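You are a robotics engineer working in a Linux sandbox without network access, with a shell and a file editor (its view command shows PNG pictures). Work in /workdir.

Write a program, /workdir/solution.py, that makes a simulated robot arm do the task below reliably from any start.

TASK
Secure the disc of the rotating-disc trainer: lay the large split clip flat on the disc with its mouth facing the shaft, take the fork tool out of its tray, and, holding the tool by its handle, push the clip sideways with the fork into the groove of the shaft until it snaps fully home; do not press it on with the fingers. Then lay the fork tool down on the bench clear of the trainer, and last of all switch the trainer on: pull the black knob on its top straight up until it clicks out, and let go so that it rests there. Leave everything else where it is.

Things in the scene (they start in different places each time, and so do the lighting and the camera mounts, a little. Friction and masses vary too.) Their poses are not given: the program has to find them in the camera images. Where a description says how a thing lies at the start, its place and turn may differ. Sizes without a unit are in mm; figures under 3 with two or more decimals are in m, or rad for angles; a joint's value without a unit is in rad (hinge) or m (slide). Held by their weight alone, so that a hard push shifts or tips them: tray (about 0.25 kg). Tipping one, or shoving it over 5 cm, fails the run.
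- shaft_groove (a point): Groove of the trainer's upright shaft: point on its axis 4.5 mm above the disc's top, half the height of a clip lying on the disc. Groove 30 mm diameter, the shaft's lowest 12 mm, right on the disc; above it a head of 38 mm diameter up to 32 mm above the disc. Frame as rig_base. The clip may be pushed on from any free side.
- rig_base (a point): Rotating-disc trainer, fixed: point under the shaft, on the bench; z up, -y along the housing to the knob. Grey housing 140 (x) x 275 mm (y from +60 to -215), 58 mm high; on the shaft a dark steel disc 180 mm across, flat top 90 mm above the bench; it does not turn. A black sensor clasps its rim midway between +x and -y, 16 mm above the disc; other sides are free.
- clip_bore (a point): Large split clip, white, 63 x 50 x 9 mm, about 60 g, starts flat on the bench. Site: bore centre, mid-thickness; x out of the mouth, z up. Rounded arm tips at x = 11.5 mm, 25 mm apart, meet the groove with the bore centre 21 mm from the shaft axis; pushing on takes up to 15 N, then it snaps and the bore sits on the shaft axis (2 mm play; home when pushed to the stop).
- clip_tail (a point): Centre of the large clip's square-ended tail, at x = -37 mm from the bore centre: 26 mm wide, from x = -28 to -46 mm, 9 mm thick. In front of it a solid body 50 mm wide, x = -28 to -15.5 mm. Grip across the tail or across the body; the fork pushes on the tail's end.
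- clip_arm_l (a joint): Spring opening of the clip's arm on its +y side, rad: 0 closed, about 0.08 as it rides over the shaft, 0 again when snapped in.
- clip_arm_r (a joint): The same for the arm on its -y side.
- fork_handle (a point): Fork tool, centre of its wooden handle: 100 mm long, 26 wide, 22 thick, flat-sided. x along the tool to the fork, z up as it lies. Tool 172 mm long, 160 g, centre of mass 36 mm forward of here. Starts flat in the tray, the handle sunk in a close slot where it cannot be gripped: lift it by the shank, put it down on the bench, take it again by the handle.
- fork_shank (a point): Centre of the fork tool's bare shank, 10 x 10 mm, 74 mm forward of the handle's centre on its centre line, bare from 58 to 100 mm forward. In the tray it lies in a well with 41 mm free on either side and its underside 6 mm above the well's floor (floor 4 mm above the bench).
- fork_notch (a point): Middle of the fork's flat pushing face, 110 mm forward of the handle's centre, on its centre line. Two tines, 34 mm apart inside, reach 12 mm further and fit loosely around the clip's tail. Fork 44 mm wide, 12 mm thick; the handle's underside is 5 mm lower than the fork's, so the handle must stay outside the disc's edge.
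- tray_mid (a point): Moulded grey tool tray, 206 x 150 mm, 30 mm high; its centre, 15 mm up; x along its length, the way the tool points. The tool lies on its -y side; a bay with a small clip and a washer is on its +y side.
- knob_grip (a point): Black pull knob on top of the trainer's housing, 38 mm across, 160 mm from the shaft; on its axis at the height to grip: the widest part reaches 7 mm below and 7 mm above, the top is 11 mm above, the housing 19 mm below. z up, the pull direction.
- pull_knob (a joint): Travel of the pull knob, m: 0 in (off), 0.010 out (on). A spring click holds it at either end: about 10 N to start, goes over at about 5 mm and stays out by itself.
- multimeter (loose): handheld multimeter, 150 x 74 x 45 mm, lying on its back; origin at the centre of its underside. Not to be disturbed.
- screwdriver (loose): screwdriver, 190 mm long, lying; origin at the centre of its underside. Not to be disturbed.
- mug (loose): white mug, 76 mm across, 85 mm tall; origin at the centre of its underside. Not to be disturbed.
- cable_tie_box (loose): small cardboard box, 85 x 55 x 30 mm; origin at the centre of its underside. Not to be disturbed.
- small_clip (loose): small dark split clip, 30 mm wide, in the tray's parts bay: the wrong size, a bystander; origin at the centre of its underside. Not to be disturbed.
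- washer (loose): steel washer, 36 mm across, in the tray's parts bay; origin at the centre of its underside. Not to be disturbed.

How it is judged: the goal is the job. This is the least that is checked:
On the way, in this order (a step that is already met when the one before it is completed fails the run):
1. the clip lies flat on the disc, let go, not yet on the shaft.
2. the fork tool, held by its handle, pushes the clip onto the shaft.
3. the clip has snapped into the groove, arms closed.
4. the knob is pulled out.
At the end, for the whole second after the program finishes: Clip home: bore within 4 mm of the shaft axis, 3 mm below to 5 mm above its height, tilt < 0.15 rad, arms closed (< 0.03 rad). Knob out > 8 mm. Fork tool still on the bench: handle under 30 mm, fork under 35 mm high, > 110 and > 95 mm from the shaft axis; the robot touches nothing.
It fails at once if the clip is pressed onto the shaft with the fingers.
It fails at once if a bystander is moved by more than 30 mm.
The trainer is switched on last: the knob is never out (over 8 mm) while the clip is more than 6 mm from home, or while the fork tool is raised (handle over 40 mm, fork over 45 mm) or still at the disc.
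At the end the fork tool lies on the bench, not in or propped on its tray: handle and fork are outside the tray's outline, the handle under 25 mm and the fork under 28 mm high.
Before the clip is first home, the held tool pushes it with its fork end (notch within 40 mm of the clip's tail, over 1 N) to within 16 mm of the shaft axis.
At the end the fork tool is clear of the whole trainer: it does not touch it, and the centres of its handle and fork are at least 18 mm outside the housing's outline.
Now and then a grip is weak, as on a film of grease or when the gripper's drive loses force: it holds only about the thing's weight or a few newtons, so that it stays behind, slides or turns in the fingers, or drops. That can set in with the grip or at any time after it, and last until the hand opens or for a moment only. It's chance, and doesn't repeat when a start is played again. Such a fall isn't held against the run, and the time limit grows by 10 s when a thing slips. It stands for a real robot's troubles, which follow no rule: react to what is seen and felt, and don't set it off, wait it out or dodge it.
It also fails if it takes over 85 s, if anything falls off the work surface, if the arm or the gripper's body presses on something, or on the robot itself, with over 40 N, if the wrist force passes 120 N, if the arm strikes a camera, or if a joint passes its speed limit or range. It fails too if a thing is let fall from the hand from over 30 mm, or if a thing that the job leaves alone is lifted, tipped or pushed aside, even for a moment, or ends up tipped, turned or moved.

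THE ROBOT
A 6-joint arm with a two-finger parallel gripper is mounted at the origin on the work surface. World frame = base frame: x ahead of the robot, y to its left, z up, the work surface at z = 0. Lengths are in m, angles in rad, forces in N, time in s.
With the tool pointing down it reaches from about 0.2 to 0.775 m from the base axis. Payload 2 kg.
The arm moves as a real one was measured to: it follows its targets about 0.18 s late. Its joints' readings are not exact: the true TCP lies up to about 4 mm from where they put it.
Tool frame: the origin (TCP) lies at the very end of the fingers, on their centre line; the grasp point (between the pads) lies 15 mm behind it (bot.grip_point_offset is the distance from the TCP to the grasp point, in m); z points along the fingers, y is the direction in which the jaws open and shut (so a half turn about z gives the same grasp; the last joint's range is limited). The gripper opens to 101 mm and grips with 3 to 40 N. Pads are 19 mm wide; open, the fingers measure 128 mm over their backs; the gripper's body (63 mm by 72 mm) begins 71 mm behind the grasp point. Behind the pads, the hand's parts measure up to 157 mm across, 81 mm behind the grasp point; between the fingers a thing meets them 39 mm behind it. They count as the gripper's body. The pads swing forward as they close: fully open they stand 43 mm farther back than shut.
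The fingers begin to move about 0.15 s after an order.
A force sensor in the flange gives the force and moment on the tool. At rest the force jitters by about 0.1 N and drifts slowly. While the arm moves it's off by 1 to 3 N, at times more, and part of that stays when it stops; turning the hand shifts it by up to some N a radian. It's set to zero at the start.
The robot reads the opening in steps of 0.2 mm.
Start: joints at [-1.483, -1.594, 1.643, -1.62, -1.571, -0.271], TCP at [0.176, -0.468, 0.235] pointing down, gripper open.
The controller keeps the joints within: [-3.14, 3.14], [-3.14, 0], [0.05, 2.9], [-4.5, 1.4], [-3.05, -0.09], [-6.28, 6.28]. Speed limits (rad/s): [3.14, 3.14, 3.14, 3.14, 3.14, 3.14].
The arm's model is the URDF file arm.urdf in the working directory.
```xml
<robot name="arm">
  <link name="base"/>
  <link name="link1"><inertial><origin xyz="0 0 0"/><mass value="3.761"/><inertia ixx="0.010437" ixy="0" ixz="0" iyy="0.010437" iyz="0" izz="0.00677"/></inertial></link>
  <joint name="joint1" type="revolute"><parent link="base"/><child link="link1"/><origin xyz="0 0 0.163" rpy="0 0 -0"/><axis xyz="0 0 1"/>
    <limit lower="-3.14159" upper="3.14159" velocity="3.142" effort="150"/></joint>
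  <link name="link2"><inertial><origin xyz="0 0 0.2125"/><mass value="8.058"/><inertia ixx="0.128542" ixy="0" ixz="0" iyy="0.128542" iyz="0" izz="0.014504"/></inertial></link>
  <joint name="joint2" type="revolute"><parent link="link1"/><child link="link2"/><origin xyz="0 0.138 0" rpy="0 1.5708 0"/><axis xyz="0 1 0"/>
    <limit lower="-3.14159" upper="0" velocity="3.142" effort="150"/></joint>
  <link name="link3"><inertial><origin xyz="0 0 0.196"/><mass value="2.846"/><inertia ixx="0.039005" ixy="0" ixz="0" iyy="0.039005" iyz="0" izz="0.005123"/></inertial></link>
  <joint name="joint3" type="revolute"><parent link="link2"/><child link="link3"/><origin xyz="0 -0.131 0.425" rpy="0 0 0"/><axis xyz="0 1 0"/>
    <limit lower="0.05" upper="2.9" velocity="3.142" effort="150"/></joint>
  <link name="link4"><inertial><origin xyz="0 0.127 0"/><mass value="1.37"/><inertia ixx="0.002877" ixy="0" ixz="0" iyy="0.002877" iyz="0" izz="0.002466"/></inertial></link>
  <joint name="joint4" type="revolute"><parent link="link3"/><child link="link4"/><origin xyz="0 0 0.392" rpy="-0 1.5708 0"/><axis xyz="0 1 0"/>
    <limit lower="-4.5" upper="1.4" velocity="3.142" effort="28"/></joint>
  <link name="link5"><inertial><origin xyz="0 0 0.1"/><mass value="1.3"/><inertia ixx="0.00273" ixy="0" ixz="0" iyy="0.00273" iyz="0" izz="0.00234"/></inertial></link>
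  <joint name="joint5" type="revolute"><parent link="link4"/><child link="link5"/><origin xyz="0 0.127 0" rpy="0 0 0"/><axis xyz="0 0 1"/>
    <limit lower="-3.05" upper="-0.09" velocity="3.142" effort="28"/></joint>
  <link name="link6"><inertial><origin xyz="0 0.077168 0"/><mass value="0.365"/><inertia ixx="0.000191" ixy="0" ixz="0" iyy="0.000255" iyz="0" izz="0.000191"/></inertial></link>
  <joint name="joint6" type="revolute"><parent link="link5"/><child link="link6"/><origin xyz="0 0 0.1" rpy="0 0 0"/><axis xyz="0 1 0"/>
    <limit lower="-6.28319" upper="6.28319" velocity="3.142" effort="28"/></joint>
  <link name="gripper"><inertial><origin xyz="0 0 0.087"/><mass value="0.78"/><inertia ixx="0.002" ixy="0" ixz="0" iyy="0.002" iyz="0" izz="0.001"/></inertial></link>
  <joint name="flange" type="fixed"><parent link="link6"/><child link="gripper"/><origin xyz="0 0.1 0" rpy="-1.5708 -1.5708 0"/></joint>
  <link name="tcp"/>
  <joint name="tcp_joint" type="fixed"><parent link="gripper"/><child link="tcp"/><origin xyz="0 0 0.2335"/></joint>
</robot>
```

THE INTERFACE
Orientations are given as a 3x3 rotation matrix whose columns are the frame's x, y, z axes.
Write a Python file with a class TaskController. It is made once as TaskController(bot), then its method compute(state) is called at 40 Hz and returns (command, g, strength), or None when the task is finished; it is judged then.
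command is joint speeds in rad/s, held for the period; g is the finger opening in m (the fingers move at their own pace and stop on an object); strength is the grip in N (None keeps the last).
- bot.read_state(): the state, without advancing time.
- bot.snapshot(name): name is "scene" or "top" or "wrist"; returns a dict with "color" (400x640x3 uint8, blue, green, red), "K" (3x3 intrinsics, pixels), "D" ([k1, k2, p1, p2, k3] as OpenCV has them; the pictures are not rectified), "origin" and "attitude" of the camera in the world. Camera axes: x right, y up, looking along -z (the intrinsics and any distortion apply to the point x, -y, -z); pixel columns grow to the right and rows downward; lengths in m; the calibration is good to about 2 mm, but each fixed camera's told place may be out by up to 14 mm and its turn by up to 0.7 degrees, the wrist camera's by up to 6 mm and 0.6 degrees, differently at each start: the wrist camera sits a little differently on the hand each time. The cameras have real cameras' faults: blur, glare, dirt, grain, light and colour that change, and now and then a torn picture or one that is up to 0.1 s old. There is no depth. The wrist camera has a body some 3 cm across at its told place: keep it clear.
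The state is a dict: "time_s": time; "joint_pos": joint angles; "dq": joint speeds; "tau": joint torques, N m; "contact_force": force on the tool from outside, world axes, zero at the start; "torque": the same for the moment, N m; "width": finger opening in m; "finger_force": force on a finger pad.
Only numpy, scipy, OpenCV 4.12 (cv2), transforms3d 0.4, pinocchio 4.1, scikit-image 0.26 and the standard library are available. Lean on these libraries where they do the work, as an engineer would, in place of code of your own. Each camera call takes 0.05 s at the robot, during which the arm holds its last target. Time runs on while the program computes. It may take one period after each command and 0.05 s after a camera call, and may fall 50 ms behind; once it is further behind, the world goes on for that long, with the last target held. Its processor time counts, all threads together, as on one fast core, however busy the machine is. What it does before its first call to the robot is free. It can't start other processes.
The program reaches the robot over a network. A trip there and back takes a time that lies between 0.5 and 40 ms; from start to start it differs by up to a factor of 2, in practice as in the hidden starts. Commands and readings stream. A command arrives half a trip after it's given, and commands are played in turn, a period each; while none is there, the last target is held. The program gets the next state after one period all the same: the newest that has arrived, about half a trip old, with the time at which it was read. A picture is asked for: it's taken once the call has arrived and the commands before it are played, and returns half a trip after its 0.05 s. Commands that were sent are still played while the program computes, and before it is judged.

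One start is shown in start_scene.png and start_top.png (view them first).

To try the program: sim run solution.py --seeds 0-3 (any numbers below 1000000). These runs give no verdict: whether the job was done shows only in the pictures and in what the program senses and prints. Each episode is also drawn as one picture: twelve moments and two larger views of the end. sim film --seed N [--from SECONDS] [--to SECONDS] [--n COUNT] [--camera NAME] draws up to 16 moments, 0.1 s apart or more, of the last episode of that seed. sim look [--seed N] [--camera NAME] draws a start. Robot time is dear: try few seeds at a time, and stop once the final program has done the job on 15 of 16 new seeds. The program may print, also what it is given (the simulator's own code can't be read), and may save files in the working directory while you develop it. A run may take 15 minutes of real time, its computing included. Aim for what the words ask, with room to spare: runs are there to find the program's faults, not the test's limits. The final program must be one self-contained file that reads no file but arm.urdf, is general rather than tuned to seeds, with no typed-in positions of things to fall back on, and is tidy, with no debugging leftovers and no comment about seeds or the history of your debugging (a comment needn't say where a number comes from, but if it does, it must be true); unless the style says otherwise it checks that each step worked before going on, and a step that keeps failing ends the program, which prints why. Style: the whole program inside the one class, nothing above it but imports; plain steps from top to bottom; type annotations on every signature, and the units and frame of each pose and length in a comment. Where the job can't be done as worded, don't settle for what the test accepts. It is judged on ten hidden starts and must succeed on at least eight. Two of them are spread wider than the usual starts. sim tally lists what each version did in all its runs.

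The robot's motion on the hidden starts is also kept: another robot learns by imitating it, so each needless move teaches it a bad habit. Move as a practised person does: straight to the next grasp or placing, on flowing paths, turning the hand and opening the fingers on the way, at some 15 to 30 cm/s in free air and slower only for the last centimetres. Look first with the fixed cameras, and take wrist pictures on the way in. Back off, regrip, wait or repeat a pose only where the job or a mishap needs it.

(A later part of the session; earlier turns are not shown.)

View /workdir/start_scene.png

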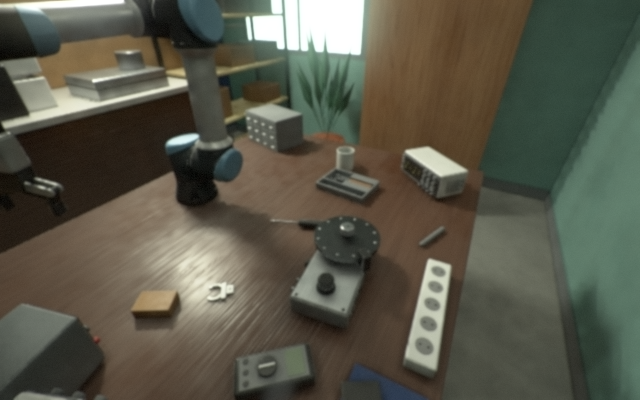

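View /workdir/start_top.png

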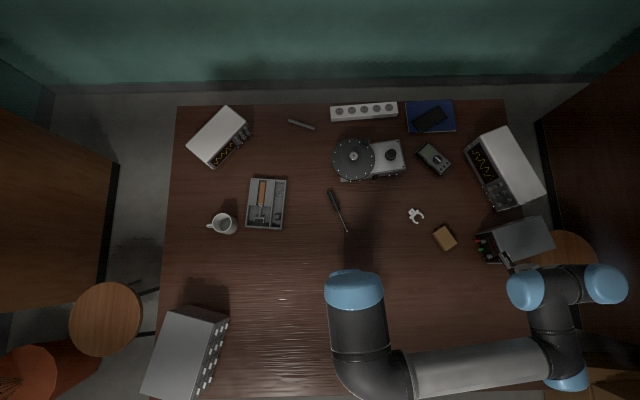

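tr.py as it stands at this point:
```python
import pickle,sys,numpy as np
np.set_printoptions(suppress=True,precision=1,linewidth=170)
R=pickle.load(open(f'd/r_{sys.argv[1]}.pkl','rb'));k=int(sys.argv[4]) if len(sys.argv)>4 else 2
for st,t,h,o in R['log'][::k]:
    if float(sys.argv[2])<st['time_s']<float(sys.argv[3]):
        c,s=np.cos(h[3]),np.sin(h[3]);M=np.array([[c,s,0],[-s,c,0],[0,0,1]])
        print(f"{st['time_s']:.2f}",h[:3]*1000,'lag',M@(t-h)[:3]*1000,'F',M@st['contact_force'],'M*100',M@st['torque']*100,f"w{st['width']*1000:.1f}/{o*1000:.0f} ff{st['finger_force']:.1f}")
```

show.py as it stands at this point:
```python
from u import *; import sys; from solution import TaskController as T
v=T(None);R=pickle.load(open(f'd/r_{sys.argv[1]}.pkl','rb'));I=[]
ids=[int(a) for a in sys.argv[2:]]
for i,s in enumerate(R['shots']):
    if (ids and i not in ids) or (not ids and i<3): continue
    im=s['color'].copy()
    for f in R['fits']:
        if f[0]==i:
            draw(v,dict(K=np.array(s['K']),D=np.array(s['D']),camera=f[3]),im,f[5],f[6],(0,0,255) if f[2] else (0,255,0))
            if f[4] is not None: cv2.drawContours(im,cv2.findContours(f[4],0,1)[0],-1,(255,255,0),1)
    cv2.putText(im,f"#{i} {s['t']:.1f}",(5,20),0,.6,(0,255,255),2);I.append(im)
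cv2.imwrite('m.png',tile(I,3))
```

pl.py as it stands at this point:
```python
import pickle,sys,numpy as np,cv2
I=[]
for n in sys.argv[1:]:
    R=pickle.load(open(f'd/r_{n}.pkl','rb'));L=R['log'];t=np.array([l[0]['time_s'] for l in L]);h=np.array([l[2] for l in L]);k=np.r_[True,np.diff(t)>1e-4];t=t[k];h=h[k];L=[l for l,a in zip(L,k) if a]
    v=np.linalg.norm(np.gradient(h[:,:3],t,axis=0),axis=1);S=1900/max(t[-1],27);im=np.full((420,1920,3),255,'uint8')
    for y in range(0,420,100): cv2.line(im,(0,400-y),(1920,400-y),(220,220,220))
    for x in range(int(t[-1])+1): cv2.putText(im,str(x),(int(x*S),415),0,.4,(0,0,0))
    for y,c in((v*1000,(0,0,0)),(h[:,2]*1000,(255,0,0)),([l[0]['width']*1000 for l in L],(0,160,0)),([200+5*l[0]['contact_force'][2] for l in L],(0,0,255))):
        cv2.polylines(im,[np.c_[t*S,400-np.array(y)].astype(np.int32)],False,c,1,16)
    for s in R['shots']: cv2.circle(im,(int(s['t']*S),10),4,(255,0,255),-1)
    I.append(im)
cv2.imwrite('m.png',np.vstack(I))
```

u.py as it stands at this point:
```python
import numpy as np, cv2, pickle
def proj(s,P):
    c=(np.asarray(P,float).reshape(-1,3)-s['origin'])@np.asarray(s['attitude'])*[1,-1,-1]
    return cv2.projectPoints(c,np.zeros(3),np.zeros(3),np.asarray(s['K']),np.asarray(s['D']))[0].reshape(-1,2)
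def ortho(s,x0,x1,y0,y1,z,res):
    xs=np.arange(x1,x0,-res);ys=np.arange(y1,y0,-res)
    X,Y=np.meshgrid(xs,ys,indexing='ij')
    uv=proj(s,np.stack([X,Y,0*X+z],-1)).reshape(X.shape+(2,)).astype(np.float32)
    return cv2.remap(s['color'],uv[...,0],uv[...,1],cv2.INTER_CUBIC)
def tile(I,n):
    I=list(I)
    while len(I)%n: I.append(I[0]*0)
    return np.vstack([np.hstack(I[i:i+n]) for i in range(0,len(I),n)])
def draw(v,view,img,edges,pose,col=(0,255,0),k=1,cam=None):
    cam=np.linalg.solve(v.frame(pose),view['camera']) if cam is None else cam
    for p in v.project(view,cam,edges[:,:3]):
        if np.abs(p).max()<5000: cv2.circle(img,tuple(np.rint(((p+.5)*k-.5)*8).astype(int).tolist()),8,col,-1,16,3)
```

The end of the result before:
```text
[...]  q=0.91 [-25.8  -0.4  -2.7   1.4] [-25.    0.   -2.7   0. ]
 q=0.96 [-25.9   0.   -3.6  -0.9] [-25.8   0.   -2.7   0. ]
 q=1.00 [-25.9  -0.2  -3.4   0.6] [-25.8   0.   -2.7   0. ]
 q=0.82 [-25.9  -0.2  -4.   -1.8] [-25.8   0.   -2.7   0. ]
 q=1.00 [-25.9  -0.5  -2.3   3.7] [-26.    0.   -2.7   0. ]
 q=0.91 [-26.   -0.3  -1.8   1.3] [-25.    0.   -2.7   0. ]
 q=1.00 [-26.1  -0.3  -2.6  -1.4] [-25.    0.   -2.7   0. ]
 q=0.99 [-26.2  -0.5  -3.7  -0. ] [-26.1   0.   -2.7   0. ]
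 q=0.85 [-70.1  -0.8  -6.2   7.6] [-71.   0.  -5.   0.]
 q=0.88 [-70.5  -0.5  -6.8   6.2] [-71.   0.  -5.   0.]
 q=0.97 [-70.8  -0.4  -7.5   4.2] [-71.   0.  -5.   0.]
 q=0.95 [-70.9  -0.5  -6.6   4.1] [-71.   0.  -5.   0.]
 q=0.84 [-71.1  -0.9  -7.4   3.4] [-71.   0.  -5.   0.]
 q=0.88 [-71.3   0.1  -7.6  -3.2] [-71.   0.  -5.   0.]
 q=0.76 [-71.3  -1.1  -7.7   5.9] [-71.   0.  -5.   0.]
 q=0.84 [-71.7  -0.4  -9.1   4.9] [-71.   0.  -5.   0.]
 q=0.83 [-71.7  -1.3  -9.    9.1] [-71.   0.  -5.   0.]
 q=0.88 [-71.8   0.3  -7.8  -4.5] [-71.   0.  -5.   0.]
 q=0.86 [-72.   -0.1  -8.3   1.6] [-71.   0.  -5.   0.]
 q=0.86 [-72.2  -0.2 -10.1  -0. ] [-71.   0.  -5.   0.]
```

```bash
cd /workdir; python tr.py 7386 11.2 12.0; echo; python tr.py 2185 3.6 4.5; echo; python tr.py 4168 13.5 14.4; echo;python tr.py 9354 10.7 11.5; grep -A12 "LOG 2185" o.txt; python show.py 2185 3 4 5 6 7 8; cp m.png m2.png; python pl.py 7386 2185 4168; cat > ends.py <<'E'
import sys,glob,cv2,os,numpy as np
from u import tile
I=[]
for s in sys.argv[1:]:
    f=max(glob.glob(f'pics/film_*_{s}.png'),key=os.path.getmtime);im=cv2.imread(f)[675:];a=np.hstack([cv2.resize(im[60:400,180:480],(282,320)),cv2.resize(im[90:290,790:1010],(352,320),interpolation=2)]);cv2.putText(a,s,(5,25),0,.8,(0,255,255),2);I.append(a)
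cv2.imwrite('e.png',tile(I,3))
E
python ends.py $(seq 7 18)
```

View /workdir/m2.png

View /workdir/e.png

```text
11.24 [556.  312.2  10.4] lag [-0.1 -0.  -1.4] F [ 2.4  4.2 -0. ] M*100 [ 9.4 -4.2  1.4] w22.9/0 ff0.0
11.29 [556.  312.2   9.8] lag [-0.1 -0.  -0.8] F [ 2.3  4.8 -0.1] M*100 [10.4 -4.8  1.8] w16.4/0 ff0.0
11.34 [556.1 312.2   9.4] lag [-0.1 -0.  -0.4] F [1.8 5.1 1.7] M*100 [-13.1  -9.    4. ] w10.2/0 ff1.0
11.39 [556.2 312.3   9.5] lag [ 0.1  0.1 -0.2] F [3.7 5.  6.9] M*100 [ 19.4 -68.2   2.2] w7.5/0 ff36.4
11.44 [556.3 312.3   9.6] lag [0.2 0.1 2.8] F [4.  5.6 5.9] M*100 [ 19.1 -63.6   3.1] w7.5/0 ff36.2
11.49 [556.3 312.3   9.5] lag [0.2 0.1 8.4] F [3.6 5.4 6.2] M*100 [ 20.4 -63.2   3.8] w7.5/0 ff36.2
11.54 [556.2 312.3   9.8] lag [ 0.2  0.1 15.4] F [ 1.4  5.4 -0.7] M*100 [10.1 10.8  3.5] w7.5/0 ff35.4
11.59 [556.  312.2  10.7] lag [-0.1 -0.  22.5] F [ 2.5  5.4 -1.3] M*100 [12.4 -5.6  3.7] w9.6/0 ff8.0
11.64 [555.8 312.2  13.3] lag [-0.3 -0.  27.4] F [2.3 3.5 0. ] M*100 [ 8.4 -5.4  2.5] w9.8/0 ff4.1
11.69 [555.9 312.2  17.7] lag [-0.3 -0.  29. ] F [ 2.9  3.7 -0.6] M*100 [ 7.4 -4.9  1.5] w9.8/0 ff2.6
11.74 [556.  312.2  23.5] lag [-0.1 -0.  26.7] F [3.1 5.3 0.1] M*100 [10.8 -3.5  2.2] w2.3/0 ff0.0
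11.79 [556.1 312.2  30. ] lag [ 0.  -0.  21.8] F [ 3.5  4.7 -1.9] M*100 [ 9.6 -5.8  1.5] w0.0/80 ff0.0
11.84 [556.3 312.3  36.4] lag [ 0.2  0.  19.9] F [2.6 4.5 0.1] M*100 [ 9.2 -5.6  2.1] w0.0/80 ff0.0
11.89 [556.4 312.3  41.7] lag [ 0.3  0.1 21.9] F [ 3.1  2.9 -0.1] M*100 [ 9.  -3.7  1.5] w-0.0/80 ff0.0
11.94 [556.3 312.3  46. ] lag [ 0.2  0.  27.4] F [ 2.   4.1 -0.2] M*100 [10.1 -3.4  2.4] w-0.0/80 ff0.0
11.99 [556.2 312.3  50.2] lag [ 0.1  0.  34.9] F [ 1.4  3.6 -1. ] M*100 [ 9.2 -3.7  2.9] w4.0/80 ff0.0

3.61 [ 385.4 -255.5    7.1] lag [  0.   -0.1 -11.8] F [ 1.6 -1.5 -0.4] M*100 [-0.4  0.6 -0.8] w62.0/38 ff0.0
3.66 [ 385.2 -255.4    2.7] lag [ 0.  -0.  -7.4] F [ 1.2 -0.9 -1. ] M*100 [ 0.7  1.1 -0.1] w62.0/38 ff0.0
3.71 [ 385.2 -255.4   -0.3] lag [ 0.1  0.1 -4.4] F [ 3.2 -1.3 -0.8] M*100 [ 0.5  2.6 -1. ] w62.0/38 ff0.0
3.76 [ 385.2 -255.5   -2. ] lag [ 0.   0.  -2.7] F [ 2.4 -0.7 -1.4] M*100 [ 0.9 -1.8 -0.9] w62.0/38 ff0.0
3.81 [ 385.2 -255.5   -3.2] lag [ 0.   0.  -1.5] F [ 1.7 -0.2 -2.1] M*100 [-1.3 -2.2 -1.7] w57.0/38 ff0.0
3.86 [ 385.2 -255.4   -3.8] lag [ 0.   0.  -0.8] F [ 2.7 -0.  -1. ] M*100 [-0.1 -0.4 -3. ] w50.5/38 ff0.0
3.91 [ 385.4 -255.7   -3.8] lag [-0.2 -0.2  0.7] F [ 0.  -3.5 12.9] M*100 [-97.6  85.2  -2.2] w49.1/38 ff15.8
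3.96 [ 385.5 -255.8   -3.9] lag [-0.3 -0.3  5.3] F [-1.2 -3.7 14.7] M*100 [-114.1   97.3   -1.6] w49.1/38 ff16.0
4.01 [ 385.5 -255.8   -3.8] lag [-0.3 -0.3 12.5] F [-0.4 -2.6 10. ] M*100 [-71.   60.8  -0.4] w49.1/38 ff16.5
4.06 [ 385.3 -255.6   -3.2] lag [-0.1 -0.1 21.8] F [ 1.  -0.6 -1.9] M*100 [-0.1  0.5  0.1] w49.1/38 ff15.6
4.11 [ 385.1 -255.4   -1.1] lag [ 0.1  0.2 31.7] F [ 1.8 -0.3 -4. ] M*100 [-3.  -1.  -1.8] w49.7/38 ff5.1
4.16 [ 385.  -255.3    3.2] lag [ 0.2  0.2 40.9] F [ 2.5 -0.6 -1. ] M*100 [ 1.  -0.3 -1.4] w47.2/38 ff0.0
4.21 [ 385.1 -255.4    9.8] lag [ 0.1  0.2 41.9] F [ 1.1 -0.8 -1.7] M*100 [-0.7  1.2 -0.4] w38.9/80 ff0.0
4.26 [ 385.2 -255.5   18.5] lag [-0.   0.  36.2] F [ 1.2 -0.3 -2. ] M*100 [-1.6 -0.6 -0.9] w38.1/80 ff0.0
4.31 [ 385.4 -255.7   28.7] lag [-0.2 -0.2 32. ] F [ 1.4 -0.1  0.8] M*100 [ 0.3 -1.  -2.7] w38.1/80 ff0.0
4.36 [ 385.7 -256.    37.8] lag [-0.5 -0.5 31.5] F [ 1.6 -1.5 -0.3] M*100 [ 1.2 -2.2 -0.7] w38.1/80 ff0.0
4.41 [ 385.6 -256.    45. ] lag [-0.4 -0.5 35. ] F [ 0.3 -1.3 -0.7] M*100 [-0.6 -1.4  1.3] w40.1/80 ff0.0
4.46 [ 385.5 -255.8   51.9] lag [-0.3 -0.3 40.7] F [ 0.7 -0.  -1.2] M*100 [-1.4  0.6 -1.4] w46.2/80 ff0.0

13.53 [357.3 187.4   2.7] lag [-3.1 -0.  -0.1] F [-3.8 -1.5  0.4] M*100 [ 2.3  1.  -5.9] w43.9/0 ff0.0
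13.57 [358.5 187.8   2.7] lag [-1.8 -0.  -0. ] F [-3.4 -0.9  0.2] M*100 [ 0.5  0.9 -4.7] w37.9/0 ff0.0
13.62 [359.2 188.1   2.7] lag [-1.  -0.  -0.1] F [-2.7 -1.1  0.3] M*100 [ 1.1 -0.9 -5.2] w31.4/0 ff0.0
13.68 [359.6 188.2   2.7] lag [-0.6  0.  -0.1] F [ 4.6  0.6 21.6] M*100 [  30.9 -216.1   -1.1] w25.6/0 ff15.3
13.72 [360.1 188.3   3. ] lag [-0.1 -0.1  1.2] F [-0.3 -1.   8.3] M*100 [  1.  -83.4  -4.6] w24.8/0 ff34.6
13.78 [360.3 188.4   3. ] lag [ 0.1 -0.1  5.8] F [-0.5 -0.8  8.1] M*100 [  0.9 -84.8  -4.6] w24.8/0 ff34.7
13.82 [360.2 188.3   3. ] lag [ 0.  -0.1 13. ] F [-3.4 -0.4 -0.5] M*100 [ 8.8 13.5 -5.3] w24.5/0 ff35.5
13.88 [359.9 188.3   3.7] lag [-0.3  0.  22.1] F [-3.1 -1.1 -2.6] M*100 [ 1.4 -6.1 -7.1] w24.5/0 ff35.4
13.93 [359.8 188.3   6.1] lag [-0.4  0.  31.4] F [-3.  -0.9 -2.3] M*100 [ 3.7 -8.4 -5.8] w25.6/0 ff12.1
13.97 [359.8 188.3  10.4] lag [-0.4  0.  40.1] F [-2.2 -1.6 -1.7] M*100 [ 2.8 -4.4 -4.5] w25.6/0 ff9.9
14.03 [359.9 188.3  16.9] lag [-0.3  0.  47.5] F [-2.4 -0.8 -3.7] M*100 [-0.5 -6.1 -7.2] w25.6/0 ff7.0
14.07 [360.2 188.4  25.6] lag [-0.  -0.  52.8] F [-1.4 -0.1 -2.1] M*100 [ 4.6 -6.9 -5.7] w18.7/0 ff0.0
14.12 [360.4 188.4  36. ] lag [-0.8  0.4 55.8] F [-2.5 -0.8 -0.3] M*100 [ 0.3 -4.8 -6. ] w8.5/0 ff0.0
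14.18 [360.7 188.5  47.7] lag [-1.5  0.8 50.7] F [-3.   0.9 -0.3] M*100 [ 1.  -4.2 -7.2] w0.6/80 ff0.0
14.22 [361.1 188.5  60.2] lag [-1.2  0.7 41.1] F [-4.   0.1 -1. ] M*100 [  1.5  -9.9 -10. ] w0.0/80 ff0.0
14.28 [361.9 188.5  72.7] lag [-0.4  0.5 34.5] F [-3.7 -2.5  1.1] M*100 [ 3.7 -3.1 -4.8] w-0.0/80 ff0.0
14.32 [362.6 188.4  83. ] lag [ 0.2  0.2 32.5] F [-3.7 -1.5  1. ] M*100 [ 3.3 -3.2 -5.5] w-0.0/80 ff0.0
14.38 [362.7 188.4  90.9] lag [ 0.4  0.1 34.5] F [-2.4 -1.3  0. ] M*100 [ 1.3 -5.2 -7.3] w2.1/80 ff0.0

10.75 [466.8 410.2  12.6] lag [-0.  -0.1 -3.6] F [ 2.6 -2.9  0.3] M*100 [ 0.7  0.4 -4. ] w30.0/0 ff0.0
10.80 [466.8 410.2  11. ] lag [-0.  -0.1 -2. ] F [ 2.7 -3.2 -0.1] M*100 [ 0.7  1.1 -4.1] w27.0/0 ff0.0
10.85 [466.8 410.3  10.1] lag [-0.  -0.1 -1.1] F [ 2.6 -2.7  0.2] M*100 [-0.3  0.7 -3.8] w20.8/0 ff0.0
10.90 [466.8 410.3   9.6] lag [-0.  -0.1 -0.6] F [ 2.9 -3.1  0.1] M*100 [ 0.2  0.9 -4.5] w14.4/0 ff0.0
10.95 [466.9 410.3   9.4] lag [-0.  -0.  -0.4] F [ 3.4 -2.3  6.1] M*100 [ 20.7 -27.7  -7. ] w8.7/0 ff19.4
11.00 [467.  410.4   9.5] lag [0.1 0.2 1. ] F [ 3.4 -1.6  7.2] M*100 [ 49.4 -26.1  -6.2] w7.5/0 ff36.3
11.05 [467.1 410.4   9.5] lag [0.1 0.2 5.3] F [ 3.5 -1.   7.2] M*100 [ 52.2 -28.6  -6.4] w7.5/0 ff36.3
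11.10 [467.  410.4   9.7] lag [ 0.1  0.1 11.7] F [ 2.6 -2.3  3.5] M*100 [20.1 12.2 -6.6] w7.5/0 ff35.9
11.15 [466.8 410.3  10.5] lag [-0.  -0.1 18.7] F [ 3.3 -3.3 -1.8] M*100 [-1.4  1.2 -3.3] w7.5/0 ff35.3
11.20 [466.6 410.2  12.7] lag [-0.1 -0.3 24.4] F [ 2.3 -2.9 -1.5] M*100 [-0.3  1.7 -2.9] w9.6/0 ff5.8
11.25 [466.6 410.2  16.9] lag [-0.1 -0.3 27.1] F [ 2.3 -2.2 -1.7] M*100 [ 3.1  2.2 -4.8] w9.6/0 ff3.9
11.30 [466.7 410.2  22.5] lag [-0.1 -0.2 26.3] F [ 2.6 -4.2 -0.6] M*100 [ 0.3  1.2 -5.1] w3.5/0 ff0.0
11.35 [466.9 410.3  28.9] lag [ 0.  -0.  21.4] F [ 2.7 -3.5  0.5] M*100 [ 0.3  1.7 -3.3] w0.0/80 ff0.0
11.40 [467.  410.4  35.3] lag [ 0.1  0.1 19.5] F [ 3.2 -2.3 -0.3] M*100 [-0.   3.3 -3.6] w0.0/80 ff0.0
11.45 [467.1 410.5  40.8] lag [ 0.2  0.2 21.4] F [ 3.  -2.8  0.6] M*100 [-0.1  2.3 -4. ] w-0.0/80 ff0.0
    LOG 2185
     2.9 #3 ['clip_edges']  q=0.75 [  382.6  -277.3     0.  -1689.8] 
    At 4.2 s, trying to lay the clip on the disc: it slipped out of the fingers.
     5.2 #4 ['clip_edges']  q=0.87 [  382.4  -277.2     0.  -1691.6] 
     5.2 #4 ['clip_edges']  q=0.87 [  382.4  -277.2     0.  -1691.6] 
     5.2 #4 ['clip_edges']  q=0.47 [  399.9  -297.5     0.  -1505.7] 
     6.3 #5 ['clip_edges']  q=0.78 [  382.4  -277.3     0.  -1686.9] 
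     9.9 #6 ['rig_edges']  q=0.79 [640.1 -15.8   0.  161.6] 
     zerr 0.9399577939434017
     9.9 #6 ['clip_edges'] hand q=0.76 [22.  -0.   4.7 -3.2] [22.   0.   4.7  0. ]
     creep [ 0.  0. -1.] True moved 8.6
     11.2 #7 ['rig_edges']  q=0.65 [640.1 -15.7   0.  162.3] 
     11.2 #7 ['clip_edges']  q=0.72 [  634.5    19.2    90.  -1412.2]
```

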